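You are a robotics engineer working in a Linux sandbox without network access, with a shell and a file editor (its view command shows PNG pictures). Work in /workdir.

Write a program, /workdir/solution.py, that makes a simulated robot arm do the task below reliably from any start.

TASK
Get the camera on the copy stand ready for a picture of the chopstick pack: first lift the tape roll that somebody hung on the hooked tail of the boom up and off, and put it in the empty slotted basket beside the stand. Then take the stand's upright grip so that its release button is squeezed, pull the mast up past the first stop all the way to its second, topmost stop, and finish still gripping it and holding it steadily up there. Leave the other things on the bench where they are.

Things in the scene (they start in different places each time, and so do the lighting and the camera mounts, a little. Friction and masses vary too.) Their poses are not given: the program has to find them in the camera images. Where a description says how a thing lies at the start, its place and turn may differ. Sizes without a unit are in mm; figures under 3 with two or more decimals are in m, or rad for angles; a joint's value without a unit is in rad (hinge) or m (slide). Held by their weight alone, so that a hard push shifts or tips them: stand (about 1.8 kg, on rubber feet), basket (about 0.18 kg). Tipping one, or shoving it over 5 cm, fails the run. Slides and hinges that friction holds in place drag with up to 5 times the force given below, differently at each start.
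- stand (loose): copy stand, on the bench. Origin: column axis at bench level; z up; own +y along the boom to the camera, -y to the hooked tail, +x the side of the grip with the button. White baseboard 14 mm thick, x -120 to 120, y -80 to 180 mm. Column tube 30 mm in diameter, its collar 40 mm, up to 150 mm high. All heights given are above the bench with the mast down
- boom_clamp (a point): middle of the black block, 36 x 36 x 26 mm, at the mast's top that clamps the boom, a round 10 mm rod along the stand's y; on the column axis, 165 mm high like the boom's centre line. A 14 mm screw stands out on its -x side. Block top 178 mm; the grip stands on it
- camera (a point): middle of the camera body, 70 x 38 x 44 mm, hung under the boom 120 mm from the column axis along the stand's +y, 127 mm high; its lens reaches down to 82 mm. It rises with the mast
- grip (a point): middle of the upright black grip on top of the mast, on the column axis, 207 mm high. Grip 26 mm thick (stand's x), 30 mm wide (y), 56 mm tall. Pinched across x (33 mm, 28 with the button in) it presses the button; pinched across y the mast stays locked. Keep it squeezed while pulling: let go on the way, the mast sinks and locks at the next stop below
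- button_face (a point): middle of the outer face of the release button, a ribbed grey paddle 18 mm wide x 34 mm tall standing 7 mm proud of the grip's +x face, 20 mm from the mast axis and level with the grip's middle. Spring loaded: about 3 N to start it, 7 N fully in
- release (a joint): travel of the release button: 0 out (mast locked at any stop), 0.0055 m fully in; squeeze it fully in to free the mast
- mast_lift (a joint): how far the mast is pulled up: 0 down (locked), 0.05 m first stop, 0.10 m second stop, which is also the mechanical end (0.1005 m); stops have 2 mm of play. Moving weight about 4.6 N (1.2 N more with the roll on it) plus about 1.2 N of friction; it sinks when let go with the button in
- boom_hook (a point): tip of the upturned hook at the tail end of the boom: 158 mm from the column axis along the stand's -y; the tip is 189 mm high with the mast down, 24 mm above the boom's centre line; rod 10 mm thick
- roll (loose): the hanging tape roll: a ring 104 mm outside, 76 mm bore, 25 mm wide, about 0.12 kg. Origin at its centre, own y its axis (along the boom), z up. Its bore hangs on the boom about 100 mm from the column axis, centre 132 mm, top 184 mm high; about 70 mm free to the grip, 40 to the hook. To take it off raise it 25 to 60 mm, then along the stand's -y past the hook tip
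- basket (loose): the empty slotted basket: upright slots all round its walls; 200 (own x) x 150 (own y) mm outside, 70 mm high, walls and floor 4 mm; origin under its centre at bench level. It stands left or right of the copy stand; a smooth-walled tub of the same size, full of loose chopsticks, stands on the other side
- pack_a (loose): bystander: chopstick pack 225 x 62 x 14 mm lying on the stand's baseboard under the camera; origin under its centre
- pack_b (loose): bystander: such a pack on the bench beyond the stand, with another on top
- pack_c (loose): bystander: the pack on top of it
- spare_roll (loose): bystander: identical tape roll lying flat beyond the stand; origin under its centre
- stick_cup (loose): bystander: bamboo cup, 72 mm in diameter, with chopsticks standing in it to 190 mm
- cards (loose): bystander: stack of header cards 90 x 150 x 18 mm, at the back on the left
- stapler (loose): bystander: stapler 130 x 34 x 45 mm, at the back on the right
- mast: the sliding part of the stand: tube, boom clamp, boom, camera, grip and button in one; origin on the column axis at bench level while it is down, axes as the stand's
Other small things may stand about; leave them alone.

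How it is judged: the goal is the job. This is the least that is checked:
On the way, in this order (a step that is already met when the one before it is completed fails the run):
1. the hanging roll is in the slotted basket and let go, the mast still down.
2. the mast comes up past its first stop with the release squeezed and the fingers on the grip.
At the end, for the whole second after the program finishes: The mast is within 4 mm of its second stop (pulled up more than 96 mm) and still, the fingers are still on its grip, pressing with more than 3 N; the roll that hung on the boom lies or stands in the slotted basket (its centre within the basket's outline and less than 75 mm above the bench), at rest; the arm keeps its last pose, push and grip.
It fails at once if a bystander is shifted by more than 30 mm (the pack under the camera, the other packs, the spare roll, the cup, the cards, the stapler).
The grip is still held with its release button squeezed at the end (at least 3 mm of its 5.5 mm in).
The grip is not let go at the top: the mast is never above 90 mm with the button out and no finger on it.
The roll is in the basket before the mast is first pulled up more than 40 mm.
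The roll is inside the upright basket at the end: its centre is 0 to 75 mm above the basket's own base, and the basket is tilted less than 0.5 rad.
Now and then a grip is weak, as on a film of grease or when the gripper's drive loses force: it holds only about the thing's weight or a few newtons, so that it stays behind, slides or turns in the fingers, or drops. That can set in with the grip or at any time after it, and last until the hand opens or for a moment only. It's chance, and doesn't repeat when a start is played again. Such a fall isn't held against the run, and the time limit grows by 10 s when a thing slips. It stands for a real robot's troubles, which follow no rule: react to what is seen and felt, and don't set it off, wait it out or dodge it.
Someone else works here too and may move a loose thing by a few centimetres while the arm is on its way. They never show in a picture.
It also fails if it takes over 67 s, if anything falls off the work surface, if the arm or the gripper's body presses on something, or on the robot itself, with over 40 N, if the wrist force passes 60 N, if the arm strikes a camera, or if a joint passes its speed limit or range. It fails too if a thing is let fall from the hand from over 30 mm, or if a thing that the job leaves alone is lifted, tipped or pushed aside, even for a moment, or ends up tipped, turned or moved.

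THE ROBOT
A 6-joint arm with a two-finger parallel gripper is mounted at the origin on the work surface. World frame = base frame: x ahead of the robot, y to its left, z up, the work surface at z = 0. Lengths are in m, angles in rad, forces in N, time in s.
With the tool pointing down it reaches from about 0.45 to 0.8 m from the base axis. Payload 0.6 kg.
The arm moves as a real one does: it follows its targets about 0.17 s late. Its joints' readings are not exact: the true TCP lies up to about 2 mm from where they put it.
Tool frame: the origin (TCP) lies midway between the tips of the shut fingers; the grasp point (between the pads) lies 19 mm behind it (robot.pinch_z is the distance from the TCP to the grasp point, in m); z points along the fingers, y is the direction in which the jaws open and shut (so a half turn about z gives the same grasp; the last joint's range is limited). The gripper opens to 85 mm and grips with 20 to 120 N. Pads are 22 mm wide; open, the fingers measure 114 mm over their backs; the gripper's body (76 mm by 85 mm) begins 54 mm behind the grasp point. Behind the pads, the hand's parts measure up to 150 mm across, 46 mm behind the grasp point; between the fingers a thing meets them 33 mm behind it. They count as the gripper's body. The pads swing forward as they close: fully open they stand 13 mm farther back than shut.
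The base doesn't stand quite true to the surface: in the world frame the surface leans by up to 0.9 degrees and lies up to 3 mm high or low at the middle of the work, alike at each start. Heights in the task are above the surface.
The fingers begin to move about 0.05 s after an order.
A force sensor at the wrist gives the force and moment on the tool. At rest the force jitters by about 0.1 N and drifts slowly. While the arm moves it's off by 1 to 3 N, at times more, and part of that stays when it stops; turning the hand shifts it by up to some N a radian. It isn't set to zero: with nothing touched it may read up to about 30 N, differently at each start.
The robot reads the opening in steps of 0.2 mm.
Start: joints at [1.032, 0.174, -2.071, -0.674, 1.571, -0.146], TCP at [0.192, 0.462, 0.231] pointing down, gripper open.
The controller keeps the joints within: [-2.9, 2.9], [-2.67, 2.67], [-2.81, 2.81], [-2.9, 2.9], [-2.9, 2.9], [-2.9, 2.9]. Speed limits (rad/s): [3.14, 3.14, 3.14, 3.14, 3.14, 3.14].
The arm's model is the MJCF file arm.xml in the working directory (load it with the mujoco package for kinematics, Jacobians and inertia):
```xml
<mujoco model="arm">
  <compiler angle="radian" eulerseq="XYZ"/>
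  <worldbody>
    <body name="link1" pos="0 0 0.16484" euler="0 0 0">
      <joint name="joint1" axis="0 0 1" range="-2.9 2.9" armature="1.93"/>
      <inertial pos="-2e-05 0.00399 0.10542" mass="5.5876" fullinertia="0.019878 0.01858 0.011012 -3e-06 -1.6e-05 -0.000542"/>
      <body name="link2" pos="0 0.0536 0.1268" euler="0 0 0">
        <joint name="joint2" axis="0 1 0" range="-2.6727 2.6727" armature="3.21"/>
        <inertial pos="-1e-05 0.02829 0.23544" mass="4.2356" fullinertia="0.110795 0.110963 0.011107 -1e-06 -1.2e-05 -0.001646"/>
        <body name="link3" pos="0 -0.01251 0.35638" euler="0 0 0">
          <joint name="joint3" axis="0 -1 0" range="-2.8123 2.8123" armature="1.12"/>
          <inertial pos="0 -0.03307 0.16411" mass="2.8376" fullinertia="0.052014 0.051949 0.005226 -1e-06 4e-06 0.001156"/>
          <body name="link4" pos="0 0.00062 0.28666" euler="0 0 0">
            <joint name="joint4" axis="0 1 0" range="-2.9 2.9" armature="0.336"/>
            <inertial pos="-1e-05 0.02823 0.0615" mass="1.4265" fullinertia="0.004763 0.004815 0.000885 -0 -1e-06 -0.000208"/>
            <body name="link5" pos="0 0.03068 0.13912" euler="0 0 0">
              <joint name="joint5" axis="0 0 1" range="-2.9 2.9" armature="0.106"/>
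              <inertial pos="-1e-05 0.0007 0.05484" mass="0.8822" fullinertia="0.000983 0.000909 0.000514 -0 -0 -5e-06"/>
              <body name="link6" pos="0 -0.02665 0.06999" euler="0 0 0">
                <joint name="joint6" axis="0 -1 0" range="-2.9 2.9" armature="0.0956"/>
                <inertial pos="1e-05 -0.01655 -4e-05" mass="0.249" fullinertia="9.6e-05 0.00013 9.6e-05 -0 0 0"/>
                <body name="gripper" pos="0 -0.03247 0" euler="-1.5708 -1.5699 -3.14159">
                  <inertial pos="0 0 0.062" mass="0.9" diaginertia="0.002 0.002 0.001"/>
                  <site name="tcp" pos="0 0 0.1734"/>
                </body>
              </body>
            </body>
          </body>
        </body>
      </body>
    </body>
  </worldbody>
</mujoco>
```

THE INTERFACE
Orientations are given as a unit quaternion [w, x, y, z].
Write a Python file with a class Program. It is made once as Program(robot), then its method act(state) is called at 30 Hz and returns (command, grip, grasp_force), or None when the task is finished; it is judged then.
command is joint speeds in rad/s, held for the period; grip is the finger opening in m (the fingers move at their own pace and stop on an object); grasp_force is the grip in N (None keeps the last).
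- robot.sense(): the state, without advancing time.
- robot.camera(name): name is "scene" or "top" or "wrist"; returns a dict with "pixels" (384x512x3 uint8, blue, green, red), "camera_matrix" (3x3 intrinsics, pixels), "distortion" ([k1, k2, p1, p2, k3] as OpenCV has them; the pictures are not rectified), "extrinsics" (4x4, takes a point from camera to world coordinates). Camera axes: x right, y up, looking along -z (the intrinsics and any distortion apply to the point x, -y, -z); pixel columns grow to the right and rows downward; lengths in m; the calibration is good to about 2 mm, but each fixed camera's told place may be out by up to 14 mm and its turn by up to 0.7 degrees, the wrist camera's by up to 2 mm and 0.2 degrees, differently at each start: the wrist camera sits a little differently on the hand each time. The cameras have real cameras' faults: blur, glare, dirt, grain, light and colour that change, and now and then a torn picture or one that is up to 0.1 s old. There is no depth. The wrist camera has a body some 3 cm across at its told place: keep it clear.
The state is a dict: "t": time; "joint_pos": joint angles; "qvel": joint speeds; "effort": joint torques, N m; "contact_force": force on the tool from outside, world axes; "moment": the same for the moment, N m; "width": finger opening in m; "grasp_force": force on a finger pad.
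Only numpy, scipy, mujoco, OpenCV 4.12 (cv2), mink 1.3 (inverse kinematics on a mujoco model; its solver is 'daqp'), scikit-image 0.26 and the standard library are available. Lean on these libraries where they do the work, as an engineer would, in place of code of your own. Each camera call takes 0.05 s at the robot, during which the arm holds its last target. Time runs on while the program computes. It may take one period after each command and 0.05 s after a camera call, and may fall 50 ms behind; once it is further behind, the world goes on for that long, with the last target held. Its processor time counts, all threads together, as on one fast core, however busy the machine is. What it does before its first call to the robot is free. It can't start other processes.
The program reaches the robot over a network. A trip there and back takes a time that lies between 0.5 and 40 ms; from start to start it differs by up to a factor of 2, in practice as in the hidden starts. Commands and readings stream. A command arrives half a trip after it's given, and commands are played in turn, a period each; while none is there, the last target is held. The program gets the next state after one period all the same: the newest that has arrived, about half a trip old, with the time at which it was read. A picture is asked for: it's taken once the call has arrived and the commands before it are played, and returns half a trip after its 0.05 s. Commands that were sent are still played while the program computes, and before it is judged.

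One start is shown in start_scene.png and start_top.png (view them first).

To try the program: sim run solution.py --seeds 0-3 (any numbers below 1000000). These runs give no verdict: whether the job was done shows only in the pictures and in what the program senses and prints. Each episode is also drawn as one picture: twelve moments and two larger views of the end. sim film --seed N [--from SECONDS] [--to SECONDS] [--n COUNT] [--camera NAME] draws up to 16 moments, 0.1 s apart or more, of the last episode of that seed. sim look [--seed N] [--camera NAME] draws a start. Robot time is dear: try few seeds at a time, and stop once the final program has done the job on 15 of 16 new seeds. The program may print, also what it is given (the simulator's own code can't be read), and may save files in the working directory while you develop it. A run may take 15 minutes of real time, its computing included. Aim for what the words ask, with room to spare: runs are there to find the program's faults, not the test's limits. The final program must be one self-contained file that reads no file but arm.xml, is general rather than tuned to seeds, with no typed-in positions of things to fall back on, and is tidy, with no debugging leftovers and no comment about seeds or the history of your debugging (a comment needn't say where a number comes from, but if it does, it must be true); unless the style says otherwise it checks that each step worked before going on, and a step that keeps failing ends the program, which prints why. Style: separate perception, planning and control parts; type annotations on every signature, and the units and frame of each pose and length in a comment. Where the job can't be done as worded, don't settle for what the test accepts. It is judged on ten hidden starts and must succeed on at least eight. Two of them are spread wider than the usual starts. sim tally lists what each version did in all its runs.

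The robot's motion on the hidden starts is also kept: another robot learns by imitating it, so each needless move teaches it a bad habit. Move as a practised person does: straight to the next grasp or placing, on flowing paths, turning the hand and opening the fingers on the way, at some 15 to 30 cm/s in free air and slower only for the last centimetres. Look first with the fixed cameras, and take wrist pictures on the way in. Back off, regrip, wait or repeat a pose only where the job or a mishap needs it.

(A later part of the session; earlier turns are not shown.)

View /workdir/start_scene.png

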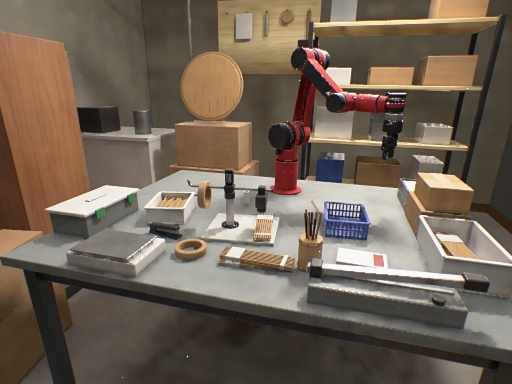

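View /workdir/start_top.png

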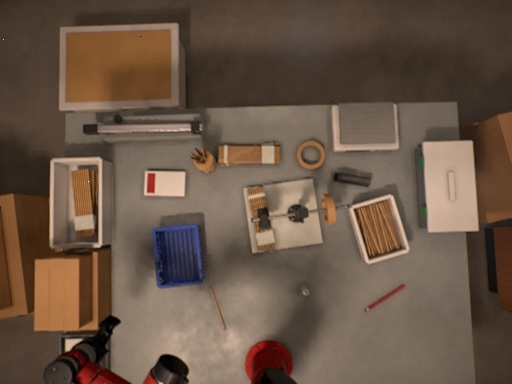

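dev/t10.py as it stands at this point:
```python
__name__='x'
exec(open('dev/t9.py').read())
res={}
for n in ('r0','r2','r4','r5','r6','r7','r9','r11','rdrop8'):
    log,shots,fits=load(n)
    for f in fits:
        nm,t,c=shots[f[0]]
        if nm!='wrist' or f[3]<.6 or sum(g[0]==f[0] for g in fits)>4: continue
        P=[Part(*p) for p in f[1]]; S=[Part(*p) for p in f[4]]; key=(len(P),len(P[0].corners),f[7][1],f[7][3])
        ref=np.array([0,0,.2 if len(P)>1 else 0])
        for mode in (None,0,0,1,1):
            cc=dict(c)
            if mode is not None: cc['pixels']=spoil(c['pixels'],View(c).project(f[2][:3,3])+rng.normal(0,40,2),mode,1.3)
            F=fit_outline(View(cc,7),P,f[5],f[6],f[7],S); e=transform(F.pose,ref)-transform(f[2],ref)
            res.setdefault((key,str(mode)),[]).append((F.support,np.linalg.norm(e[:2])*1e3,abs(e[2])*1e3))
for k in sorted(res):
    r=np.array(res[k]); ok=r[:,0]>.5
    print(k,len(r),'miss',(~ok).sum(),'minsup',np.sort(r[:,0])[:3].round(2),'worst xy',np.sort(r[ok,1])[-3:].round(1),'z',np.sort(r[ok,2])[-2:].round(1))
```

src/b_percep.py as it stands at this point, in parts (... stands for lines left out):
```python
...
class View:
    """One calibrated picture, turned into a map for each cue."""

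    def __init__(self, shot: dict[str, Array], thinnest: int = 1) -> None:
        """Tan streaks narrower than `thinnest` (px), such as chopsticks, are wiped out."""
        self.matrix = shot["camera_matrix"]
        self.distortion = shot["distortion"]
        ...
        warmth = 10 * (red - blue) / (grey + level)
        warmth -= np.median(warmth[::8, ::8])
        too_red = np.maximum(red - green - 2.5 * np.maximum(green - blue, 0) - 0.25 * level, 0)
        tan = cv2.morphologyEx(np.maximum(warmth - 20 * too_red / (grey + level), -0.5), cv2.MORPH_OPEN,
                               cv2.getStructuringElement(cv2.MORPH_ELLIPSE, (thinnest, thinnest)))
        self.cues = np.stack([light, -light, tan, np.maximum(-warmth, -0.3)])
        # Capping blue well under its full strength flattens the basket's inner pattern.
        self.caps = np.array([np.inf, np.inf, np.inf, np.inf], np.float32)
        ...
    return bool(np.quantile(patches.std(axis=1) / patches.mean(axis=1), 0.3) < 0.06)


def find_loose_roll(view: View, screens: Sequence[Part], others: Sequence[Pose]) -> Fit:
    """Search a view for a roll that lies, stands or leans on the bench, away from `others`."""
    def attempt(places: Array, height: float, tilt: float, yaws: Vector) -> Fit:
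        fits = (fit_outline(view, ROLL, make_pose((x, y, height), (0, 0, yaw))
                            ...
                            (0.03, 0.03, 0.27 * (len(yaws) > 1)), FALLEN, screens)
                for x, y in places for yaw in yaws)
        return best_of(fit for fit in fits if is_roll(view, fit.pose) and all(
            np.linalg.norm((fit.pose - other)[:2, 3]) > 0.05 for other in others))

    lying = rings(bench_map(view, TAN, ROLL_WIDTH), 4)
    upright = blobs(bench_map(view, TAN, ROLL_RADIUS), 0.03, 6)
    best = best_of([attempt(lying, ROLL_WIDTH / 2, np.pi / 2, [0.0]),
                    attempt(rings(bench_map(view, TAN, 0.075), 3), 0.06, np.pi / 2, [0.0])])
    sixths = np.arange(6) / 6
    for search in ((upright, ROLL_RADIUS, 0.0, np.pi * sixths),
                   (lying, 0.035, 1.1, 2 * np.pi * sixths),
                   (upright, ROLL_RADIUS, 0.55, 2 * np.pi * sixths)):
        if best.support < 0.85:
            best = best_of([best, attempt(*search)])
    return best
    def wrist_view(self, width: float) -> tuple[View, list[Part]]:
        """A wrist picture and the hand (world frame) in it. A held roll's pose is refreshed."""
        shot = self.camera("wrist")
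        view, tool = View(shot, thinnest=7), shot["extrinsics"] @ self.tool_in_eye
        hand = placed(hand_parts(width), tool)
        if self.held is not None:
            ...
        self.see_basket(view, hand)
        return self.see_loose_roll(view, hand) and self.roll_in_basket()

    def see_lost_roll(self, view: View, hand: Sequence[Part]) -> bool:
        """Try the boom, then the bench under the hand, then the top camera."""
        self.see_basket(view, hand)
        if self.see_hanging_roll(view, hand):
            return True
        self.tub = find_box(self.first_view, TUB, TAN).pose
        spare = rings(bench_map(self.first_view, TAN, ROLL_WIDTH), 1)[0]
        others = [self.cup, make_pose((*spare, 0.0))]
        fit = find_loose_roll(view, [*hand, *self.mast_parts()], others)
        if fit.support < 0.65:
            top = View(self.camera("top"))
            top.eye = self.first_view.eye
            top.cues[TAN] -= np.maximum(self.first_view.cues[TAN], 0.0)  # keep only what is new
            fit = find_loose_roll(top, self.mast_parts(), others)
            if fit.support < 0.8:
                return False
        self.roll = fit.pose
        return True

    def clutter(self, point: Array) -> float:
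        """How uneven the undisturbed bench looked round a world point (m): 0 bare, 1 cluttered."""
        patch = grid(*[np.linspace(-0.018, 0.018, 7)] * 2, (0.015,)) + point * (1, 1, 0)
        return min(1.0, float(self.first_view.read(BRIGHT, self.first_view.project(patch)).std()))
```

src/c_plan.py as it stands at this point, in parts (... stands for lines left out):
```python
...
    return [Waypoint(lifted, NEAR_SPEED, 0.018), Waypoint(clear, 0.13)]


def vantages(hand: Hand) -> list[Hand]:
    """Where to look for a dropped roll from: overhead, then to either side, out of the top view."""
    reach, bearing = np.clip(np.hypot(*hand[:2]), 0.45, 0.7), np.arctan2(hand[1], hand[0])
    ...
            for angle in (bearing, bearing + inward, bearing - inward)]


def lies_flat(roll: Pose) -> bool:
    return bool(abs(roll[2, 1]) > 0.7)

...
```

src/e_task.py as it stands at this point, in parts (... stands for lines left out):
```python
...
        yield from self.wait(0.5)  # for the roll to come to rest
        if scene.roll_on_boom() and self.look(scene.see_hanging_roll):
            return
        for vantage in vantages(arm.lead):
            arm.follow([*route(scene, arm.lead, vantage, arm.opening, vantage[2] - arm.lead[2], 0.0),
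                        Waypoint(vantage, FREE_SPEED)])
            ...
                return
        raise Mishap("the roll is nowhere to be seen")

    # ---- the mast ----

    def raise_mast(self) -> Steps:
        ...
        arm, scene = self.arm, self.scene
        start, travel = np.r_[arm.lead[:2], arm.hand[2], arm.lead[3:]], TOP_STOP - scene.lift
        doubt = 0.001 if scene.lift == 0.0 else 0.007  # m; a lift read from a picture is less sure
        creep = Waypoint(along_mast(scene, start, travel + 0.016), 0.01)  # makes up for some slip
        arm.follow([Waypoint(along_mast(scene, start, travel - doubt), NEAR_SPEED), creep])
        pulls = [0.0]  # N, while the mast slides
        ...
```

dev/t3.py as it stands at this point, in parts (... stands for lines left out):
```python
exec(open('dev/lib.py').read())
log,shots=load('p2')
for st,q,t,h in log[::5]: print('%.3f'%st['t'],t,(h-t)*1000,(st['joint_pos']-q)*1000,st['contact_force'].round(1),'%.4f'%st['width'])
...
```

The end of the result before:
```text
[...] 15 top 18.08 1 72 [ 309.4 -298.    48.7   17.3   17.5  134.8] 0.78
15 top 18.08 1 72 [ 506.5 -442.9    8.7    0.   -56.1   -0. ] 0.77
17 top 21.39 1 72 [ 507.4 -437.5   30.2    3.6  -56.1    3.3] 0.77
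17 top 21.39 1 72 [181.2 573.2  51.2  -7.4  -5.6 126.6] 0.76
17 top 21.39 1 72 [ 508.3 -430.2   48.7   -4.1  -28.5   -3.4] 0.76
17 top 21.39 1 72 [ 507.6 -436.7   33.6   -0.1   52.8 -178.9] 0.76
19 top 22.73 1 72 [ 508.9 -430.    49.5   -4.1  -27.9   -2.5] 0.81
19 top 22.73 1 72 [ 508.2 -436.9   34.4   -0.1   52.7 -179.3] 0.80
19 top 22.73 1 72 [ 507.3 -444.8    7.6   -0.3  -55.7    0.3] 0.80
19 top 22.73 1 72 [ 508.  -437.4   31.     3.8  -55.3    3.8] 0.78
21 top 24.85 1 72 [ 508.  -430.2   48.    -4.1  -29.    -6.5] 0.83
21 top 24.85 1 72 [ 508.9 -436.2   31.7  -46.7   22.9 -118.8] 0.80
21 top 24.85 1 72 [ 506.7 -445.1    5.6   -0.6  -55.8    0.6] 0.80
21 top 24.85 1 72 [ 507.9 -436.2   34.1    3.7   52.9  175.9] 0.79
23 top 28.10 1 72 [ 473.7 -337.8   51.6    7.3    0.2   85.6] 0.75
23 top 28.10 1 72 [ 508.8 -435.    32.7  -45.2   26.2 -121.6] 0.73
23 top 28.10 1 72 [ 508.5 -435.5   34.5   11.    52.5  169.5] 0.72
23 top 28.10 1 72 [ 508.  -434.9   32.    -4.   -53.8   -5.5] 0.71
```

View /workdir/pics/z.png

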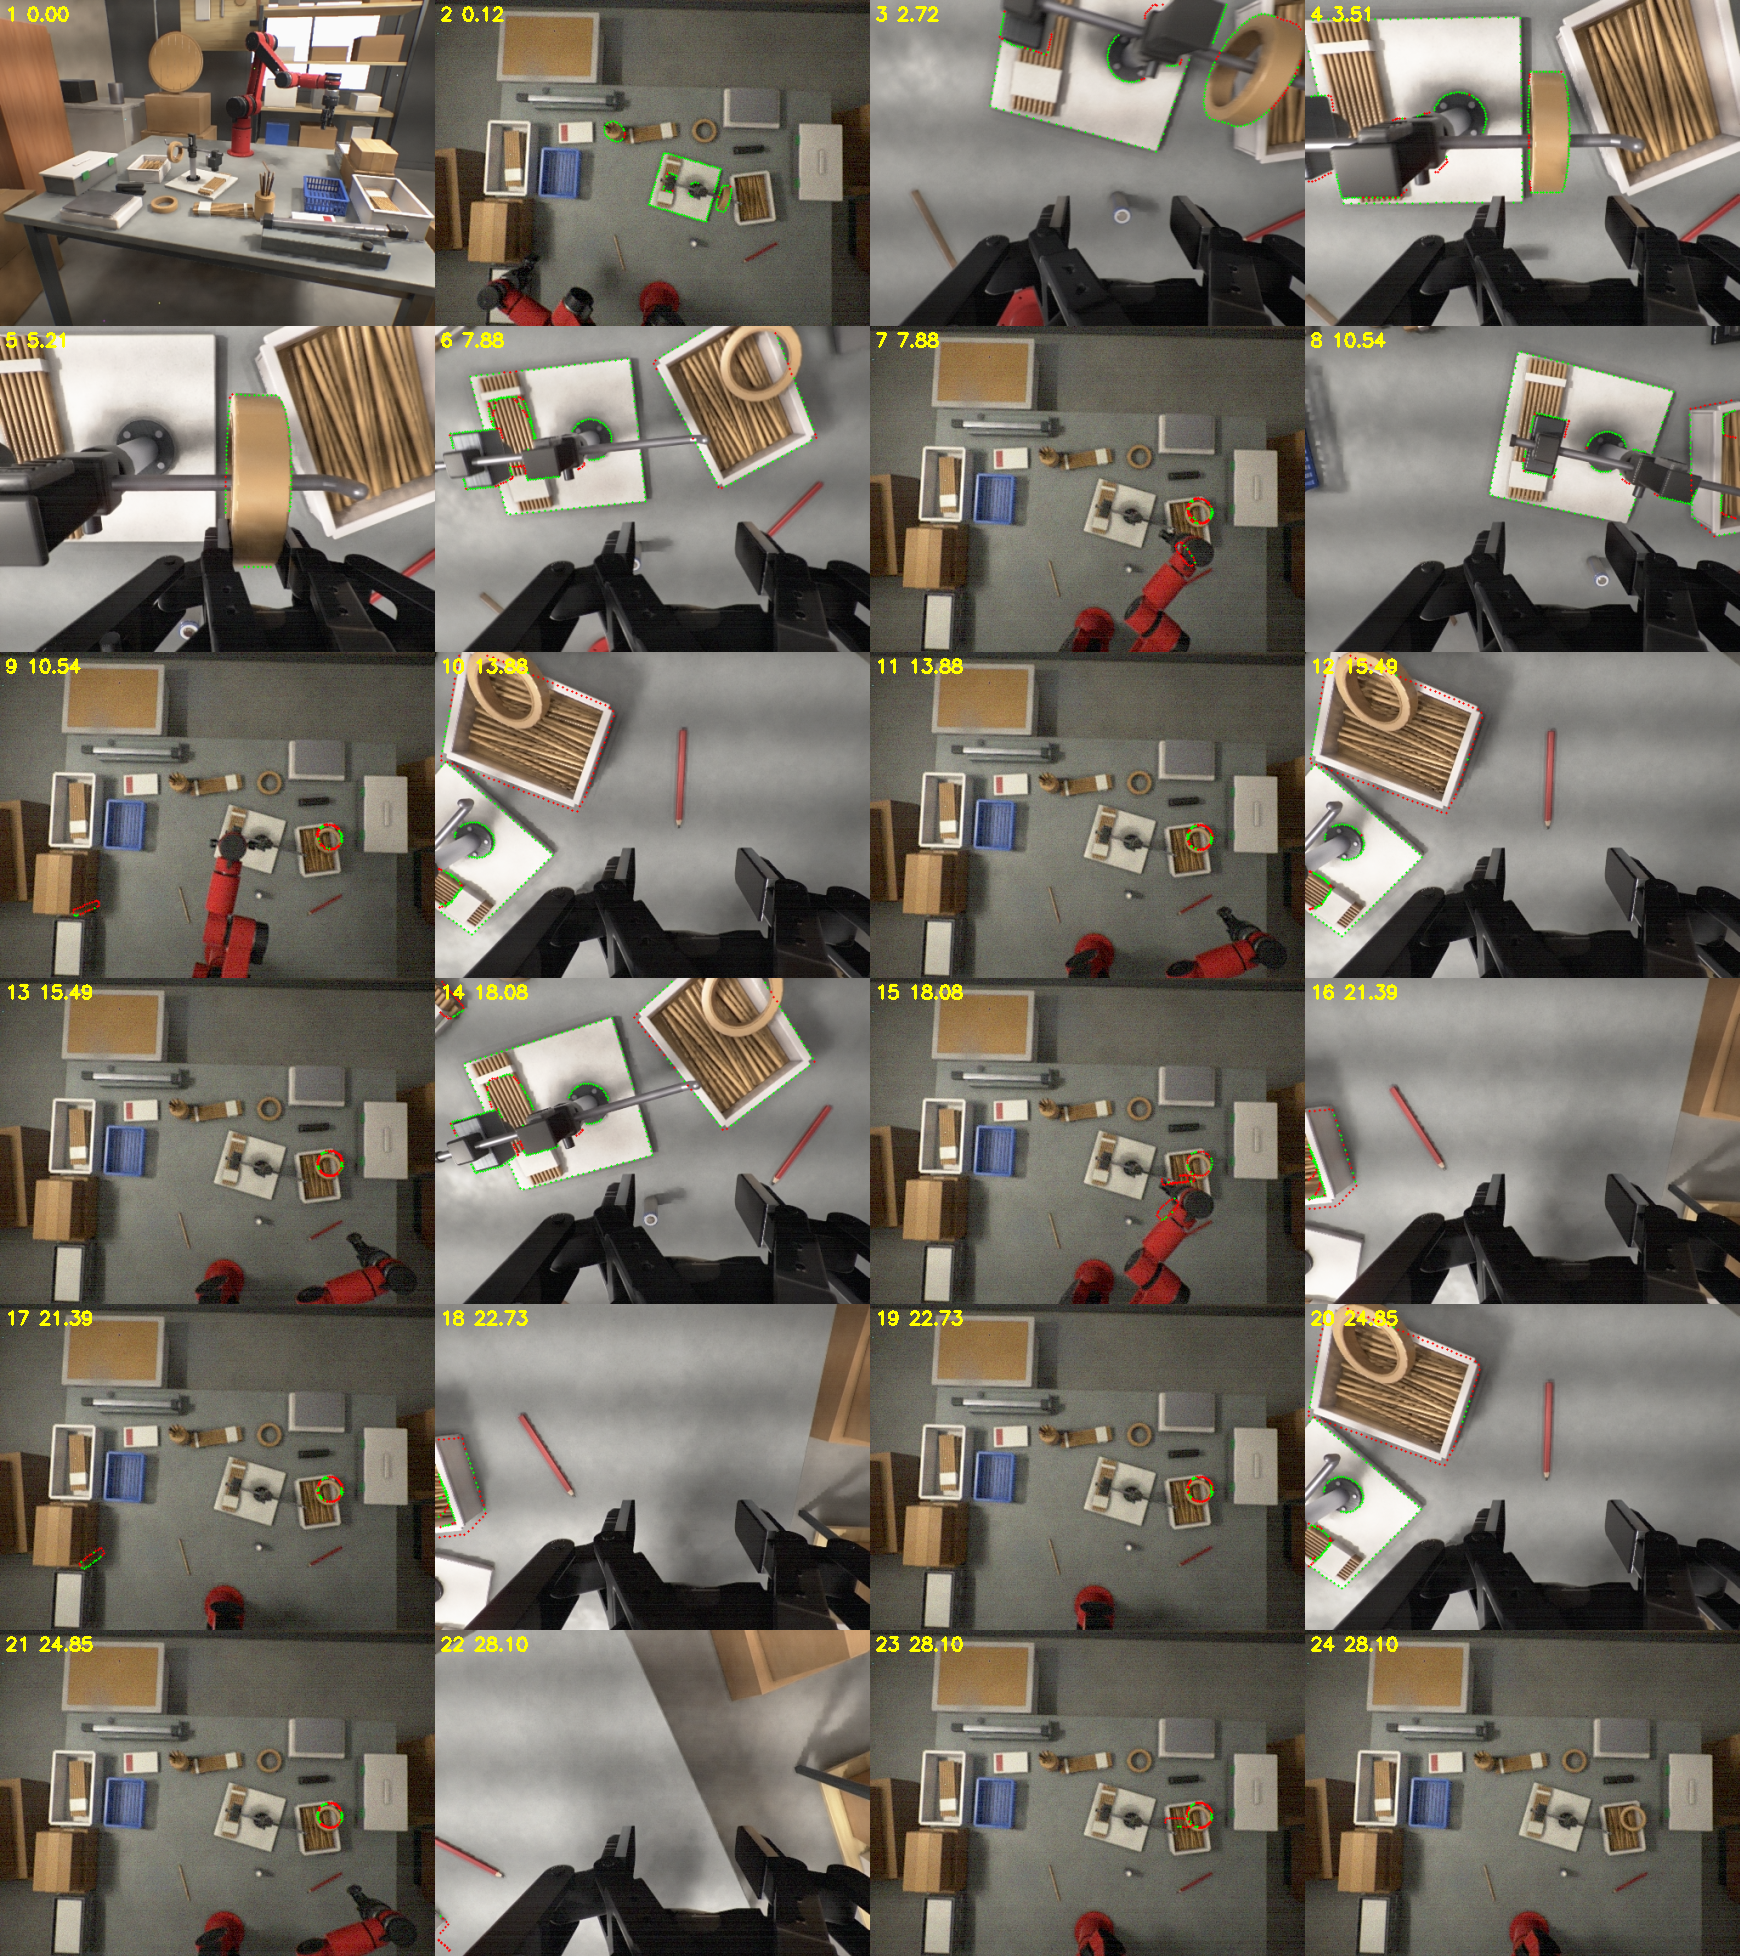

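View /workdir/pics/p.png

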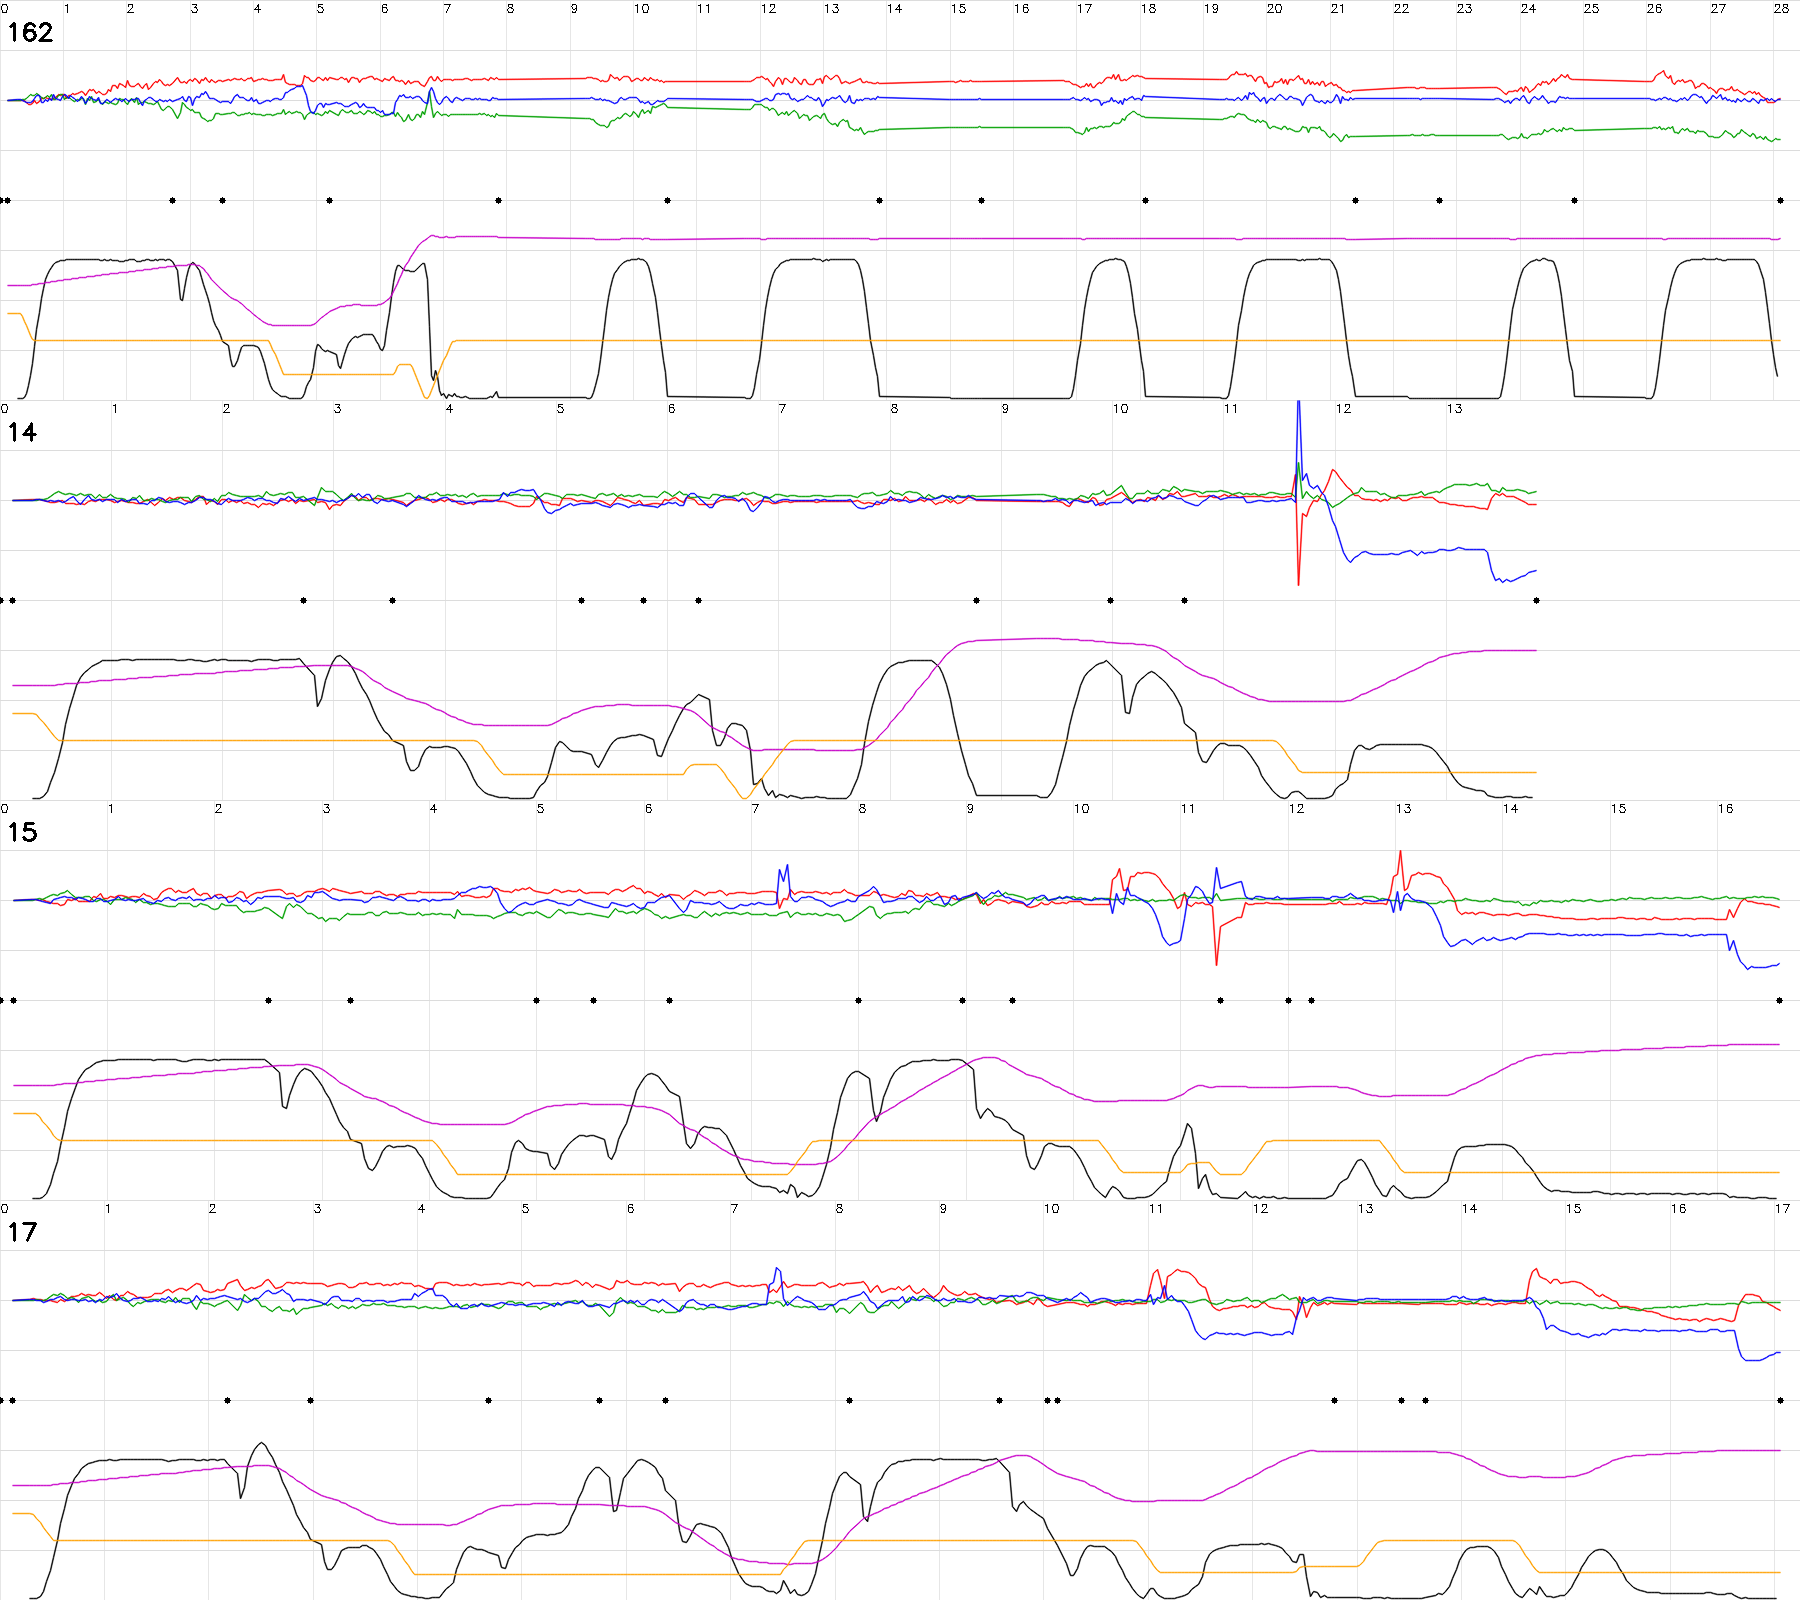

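```bash
cd /workdir; cp data/r162.pkl data/rtub162.pkl; python - <<'E'
s=open('src/b_percep.py').read()
a=s.index("        tan = cv2.morphologyEx(np.maximum"); b=s.index("        self.cues = np.stack")
s=s[:a]+'''        tan = np.maximum(warmth - 20 * too_red / (grey + level), -0.5)
        if close_up:  # wipe out the dark gaps between chopsticks, then the thin streaks that remain
            gaps = cv2.morphologyEx(grey, cv2.MORPH_BLACKHAT, np.ones((5, 5), np.uint8)) / (grey + 10)
            tan = cv2.morphologyEx(tan * np.clip(1.6 - 10 * gaps, 0, 1), cv2.MORPH_OPEN,
                                   cv2.getStructuringElement(cv2.MORPH_ELLIPSE, (9, 9)))
'''+s[b:]
s=s.replace("thinnest: int = 1","close_up: bool = False").replace('"""Tan streaks narrower than `thinnest` (px), such as chopsticks, are wiped out."""','"""A `close_up` resolves single chopsticks, which then no longer count as tan."""').replace("thinnest=7","close_up=True")
a=s.index("    def see_lost_roll"); b=s.index("    def clutter")
s=s[:a]+'''    def see_lost_roll(self, view: View, hand: Sequence[Part]) -> bool:
        """Try the boom, then everything else in the picture."""
        self.see_basket(view, hand)
        if self.see_hanging_roll(view, hand):
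            return True
        self.tub = find_box(self.first_view, TUB, TAN).pose
        spare = rings(bench_map(self.first_view, TAN, ROLL_WIDTH), 1)[0]
        fit = find_loose_roll(view, [*hand, *self.mast_parts()], [self.cup[:2, 3], spare])
        if fit.support > 0.65:
            self.roll = fit.pose
        return fit.support > 0.65

    def new_tan_spot(self) -> Array | None:
        """World x, y (m) of the most roll-like tan patch that the first top picture lacked."""
        top = View(self.camera("top"))
        top.eye = self.first_view.eye
        fresh = bench_map(top, TAN, 0.04) - np.maximum(bench_map(self.first_view, TAN, 0.04), 0.0)
        fresh = cv2.morphologyEx(fresh, cv2.MORPH_OPEN, np.ones((3, 3), np.uint8))
        reach = np.hypot(BENCH_X[:, None], BENCH_Y)
        amount = cv2.GaussianBlur(np.clip(fresh - 0.6, 0, 1) * (reach > 0.3) * (BENCH_X[:, None] > 0.22),
                                  (0, 0), 0.035 / BENCH_CELL)
        row, column = np.unravel_index(amount.argmax(), amount.shape)
        print('amount',amount.max())
        return np.array([BENCH_X[row], BENCH_Y[column]]) if amount.max() > 0.03 else None

'''+s[b:]
s=s.replace("others: Sequence[Pose]) -> Fit:\n    \"\"\"Search a view for a roll that lies, stands or leans on the bench, away from `others`.","others: Sequence[Array]) -> Fit:\n    \"\"\"Search a view for a roll that lies, stands or leans, away from `others` (world x, y; m).").replace("np.linalg.norm((fit.pose - other)[:2, 3])","np.linalg.norm(fit.pose[:2, 3] - other)")
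s=s.replace('''    best = best_of([attempt(lying, ROLL_WIDTH / 2, np.pi / 2, [0.0]),
                    attempt(rings(bench_map(view, TAN, 0.075), 3), 0.06, np.pi / 2, [0.0])])
''','''    raised = rings(bench_map(view, TAN, 0.08), 3)  # on a rim or in the tub
    best = attempt(lying, ROLL_WIDTH / 2, np.pi / 2, [0.0])
''').replace("                   (lying, 0.035, 1.1, 2 * np.pi * sixths),\n","                   (lying, 0.035, 1.1, 2 * np.pi * sixths),\n                   (raised, 0.07, 1.25, 2 * np.pi * sixths),\n")
open('src/b_percep.py','w').write(s)

s=open('src/c_plan.py').read()
a=s.index("def vantages"); b=s.index("def lies_flat")
s=s[:a]+'''def vantage(place: Array, swing: float = 0.0) -> Hand:
    """Where to look down on a place (world x, y; m) from, swung (rad) towards the bench's middle."""
    reach = np.clip(np.hypot(*place) - 0.03, 0.42, 0.74)
    bearing = np.arctan2(place[1], place[0]) - np.copysign(1, place[1]) * swing
    return np.array([reach * np.cos(bearing), reach * np.sin(bearing), 0.31, bearing, 0.0, 0.0])


'''+s[b:]
open('src/c_plan.py','w').write(s)

s=open('src/e_task.py').read()
a=s.index("        for vantage in"); b=s.index("    # ---- the mast")
s=s[:a]+'''        lost_at = scene.roll[:2, 3]
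        for swing in (0.0, 0.5):  # rad; the second takes the arm out of the top camera's way
            if (yield from self.search_from(vantage(lost_at, swing))):
                return
            spot = scene.new_tan_spot()
            if spot is not None and (yield from self.search_from(vantage(spot))):
                return
        raise Mishap("the roll is nowhere to be seen")

    def search_from(self, hand: Hand) -> Generator[None, None, bool]:
        """Move there and tell whether the wrist camera finds the lost roll."""
        arm = self.arm
        arm.follow([*route(self.scene, arm.lead, hand, arm.opening, hand[2] - arm.lead[2], 0.0),
                    Waypoint(hand, FREE_SPEED)])
        yield from self.finish_path()
        return self.look(self.scene.see_lost_roll)

'''+s[b:]
s=s.replace("travel + 0.016), 0.01)  # makes up for some slip","travel + doubt + 0.015), 0.01)  # allows for slip")
open('src/e_task.py','w').write(s)
E
cat > dev/t12.py <<'E'
exec(open('dev/lib.py').read())
m=mujoco.MjModel.from_xml_path('arm.xml'); ims=[]
for n,W,T in (('rtub162',(6,10,8),(7,9,11,15)),('rlost13',(6,8,10,14,18),(7,9,23)),('rdrop8',(8,),(14,)),('r0',(7,),(15,)),('r14',(8,),(-3,))):
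    log,shots,fits=load(n); a=Arm(m,log[0][0]); first={x[0]:x[2] for x in shots[:3]}; sc=Scene(lambda k:first[k],a.tool); sc.survey()
    sc.stand=[x for x in log if x[5] is not None][0][6]; sc.align_top_camera()
    for k in W:
        sc.camera=lambda _:shots[k][2]; sc.roll=make_pose((0,0,0)); t=time.process_time(); v,h=sc.wrist_view(.058); t1=time.process_time(); ok=sc.see_lost_roll(v,h); print(n,k,ok,p6(sc.roll)[:3],sc.roll[:3,1],'%.3f %.2f'%(t1-t,time.process_time()-t))
        if n!='rlost13' and (n,k)!=('rtub162',8): ims+= [draw(shots[k][2],[(ROLL,sc.roll,h)],1),cv2.cvtColor(np.clip(v.cues[TAN]*70+40,0,255).astype(np.uint8),8)]
    for k in T: sc.camera=lambda _:shots[k][2]; print(n,k,sc.new_tan_spot())
sheet(ims,4,'z.png')
log,shots,fits=load('r15')
for f in fits:
    if shots[f[0]][0]=='scene' and f[0]>1 and f[3]>.45: print(f[0],len(f[1]),len(f[4]),p6(f[2])[:3],'%.2f'%f[3])
E
OMP_NUM_THREADS=1 python dev/t12.py; OMP_NUM_THREADS=1 python dev/t10.py | grep ", 72,"
```

View /workdir/pics/z.png

```text
rtub162 6 True [ 507.6 -419.3   65.1] [-0.0857  0.3993  0.9128] 0.008 0.58
rtub162 10 True [ 524.2 -416.4   27. ] [-0.1658 -0.1779  0.97  ] 0.004 0.93
rtub162 8 False [0. 0. 0.] [0. 1. 0.] 0.004 0.40
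amount 0.19831902
rtub162 7 [ 0.51  -0.465]
amount 0.20305313
rtub162 9 [ 0.515 -0.465]
amount 0.2131144
rtub162 11 [ 0.51  -0.465]
amount 0.22616328
rtub162 15 [ 0.51  -0.465]
rlost13 6 False [0. 0. 0.] [0. 1. 0.] 0.009 1.06
rlost13 8 False [0. 0. 0.] [0. 1. 0.] 0.005 0.69
rlost13 10 False [0. 0. 0.] [0. 1. 0.] 0.005 0.91
rlost13 14 False [0. 0. 0.] [0. 1. 0.] 0.005 0.81
rlost13 18 False [0. 0. 0.] [0. 1. 0.] 0.004 1.11
amount 0.008890556
rlost13 7 None
amount 0.011629273
rlost13 9 None
amount 0.0
rlost13 23 None
rdrop8 8 True [ 529.3 -324.6    9.4] [0.0955 0.0741 0.9927] 0.005 0.15
amount 0.21643914
rdrop8 14 [ 0.515 -0.54 ]
r0 7 True [ 396.3 -207.4   42.8] [-0.5857 -0.8105 -0.0106] 0.004 0.39
amount 0.29064623
r0 15 [0.425 0.39 ]
r14 8 True [ 452.9 -387.7   37.2] [0.0164 0.7194 0.6944] 0.004 0.51
amount 0.21741426
r14 -3 [ 0.44  -0.385]
12 13 0 [581.1  -9.5  -0.8] 0.91
12 13 0 [563.2 -11.1  -1.4] 0.91
12 9 0 [563.7 -11.6  -6.1] 0.70
12 9 0 [560.  -16.4  -1.7] 0.45
12 9 0 [560.1 -16.6   8.4] 0.50
12 9 0 [560.1 -17.2  29.6] 0.48
12 9 5 [557.5 -20.2  -3.9] 0.64
12 9 5 [555.8 -11.1  10.2] 0.69
12 9 5 [557.4 -14.2  31.2] 0.56
12 9 5 [557.  -14.3  32. ] 0.56
12 9 5 [556.9 -14.2  32.1] 0.59
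12 9 5 [557.  -14.5  33.1] 0.65
12 9 5 [559.8 -20.7  71.1] 0.58
14 13 0 [581.1  -9.5  -0.8] 0.91
14 13 0 [563.2 -11.1  -1.4] 0.91
14 9 0 [563.7 -11.6  -6.1] 0.70
14 9 0 [560.  -16.3  -0.1] 0.46
14 9 5 [557.1 -18.9  -2.1] 0.63
14 9 5 [556.9 -11.4   9.8] 0.65
14 9 5 [557.1 -14.1  30.6] 0.50
14 9 5 [557.  -14.3  31.9] 0.50
14 9 5 [557.  -14.2  31.9] 0.52
14 9 5 [557.  -14.5  32.8] 0.60
((1, 72, 0.001, 0.01), '0') 72 miss 7 minsup [0.34 0.35 0.36] worst xy [0.8 0.8 2.1] z [3.1 3.3]
((1, 72, 0.001, 0.01), '1') 72 miss 0 minsup [0.57 0.6  0.62] worst xy [0.9 2.1 2.2] z [3.  3.1]
((1, 72, 0.001, 0.01), 'None') 36 miss 0 minsup [0.59 0.66 0.66] worst xy [0.7 0.8 2.1] z [1.3 3. ]
((1, 72, 0.01, 0.02), '0') 48 miss 12 minsup [0. 0. 0.] worst xy [1.1 1.3 1.6] z [1.7 1.9]
((1, 72, 0.01, 0.02), '1') 48 miss 0 minsup [0.6  0.63 0.64] worst xy [1.5 1.5 1.7] z [1.4 1.7]
((1, 72, 0.01, 0.02), 'None') 24 miss 0 minsup [0.66 0.68 0.68] worst xy [1.2 1.5 1.9] z [1.6 1.7]
((1, 72, 0.01, 0.15), '0') 20 miss 2 minsup [0.29 0.38 0.64] worst xy [0.7 0.8 0.8] z [2.7 3.7]
((1, 72, 0.01, 0.15), '1') 20 miss 0 minsup [0.78 0.81 0.81] worst xy [0.8 1.3 1.6] z [1.3 2. ]
((1, 72, 0.01, 0.15), 'None') 10 miss 0 minsup [0.79 0.83 0.84] worst xy [0.2 0.2 1.2] z [0.8 1.3]
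```

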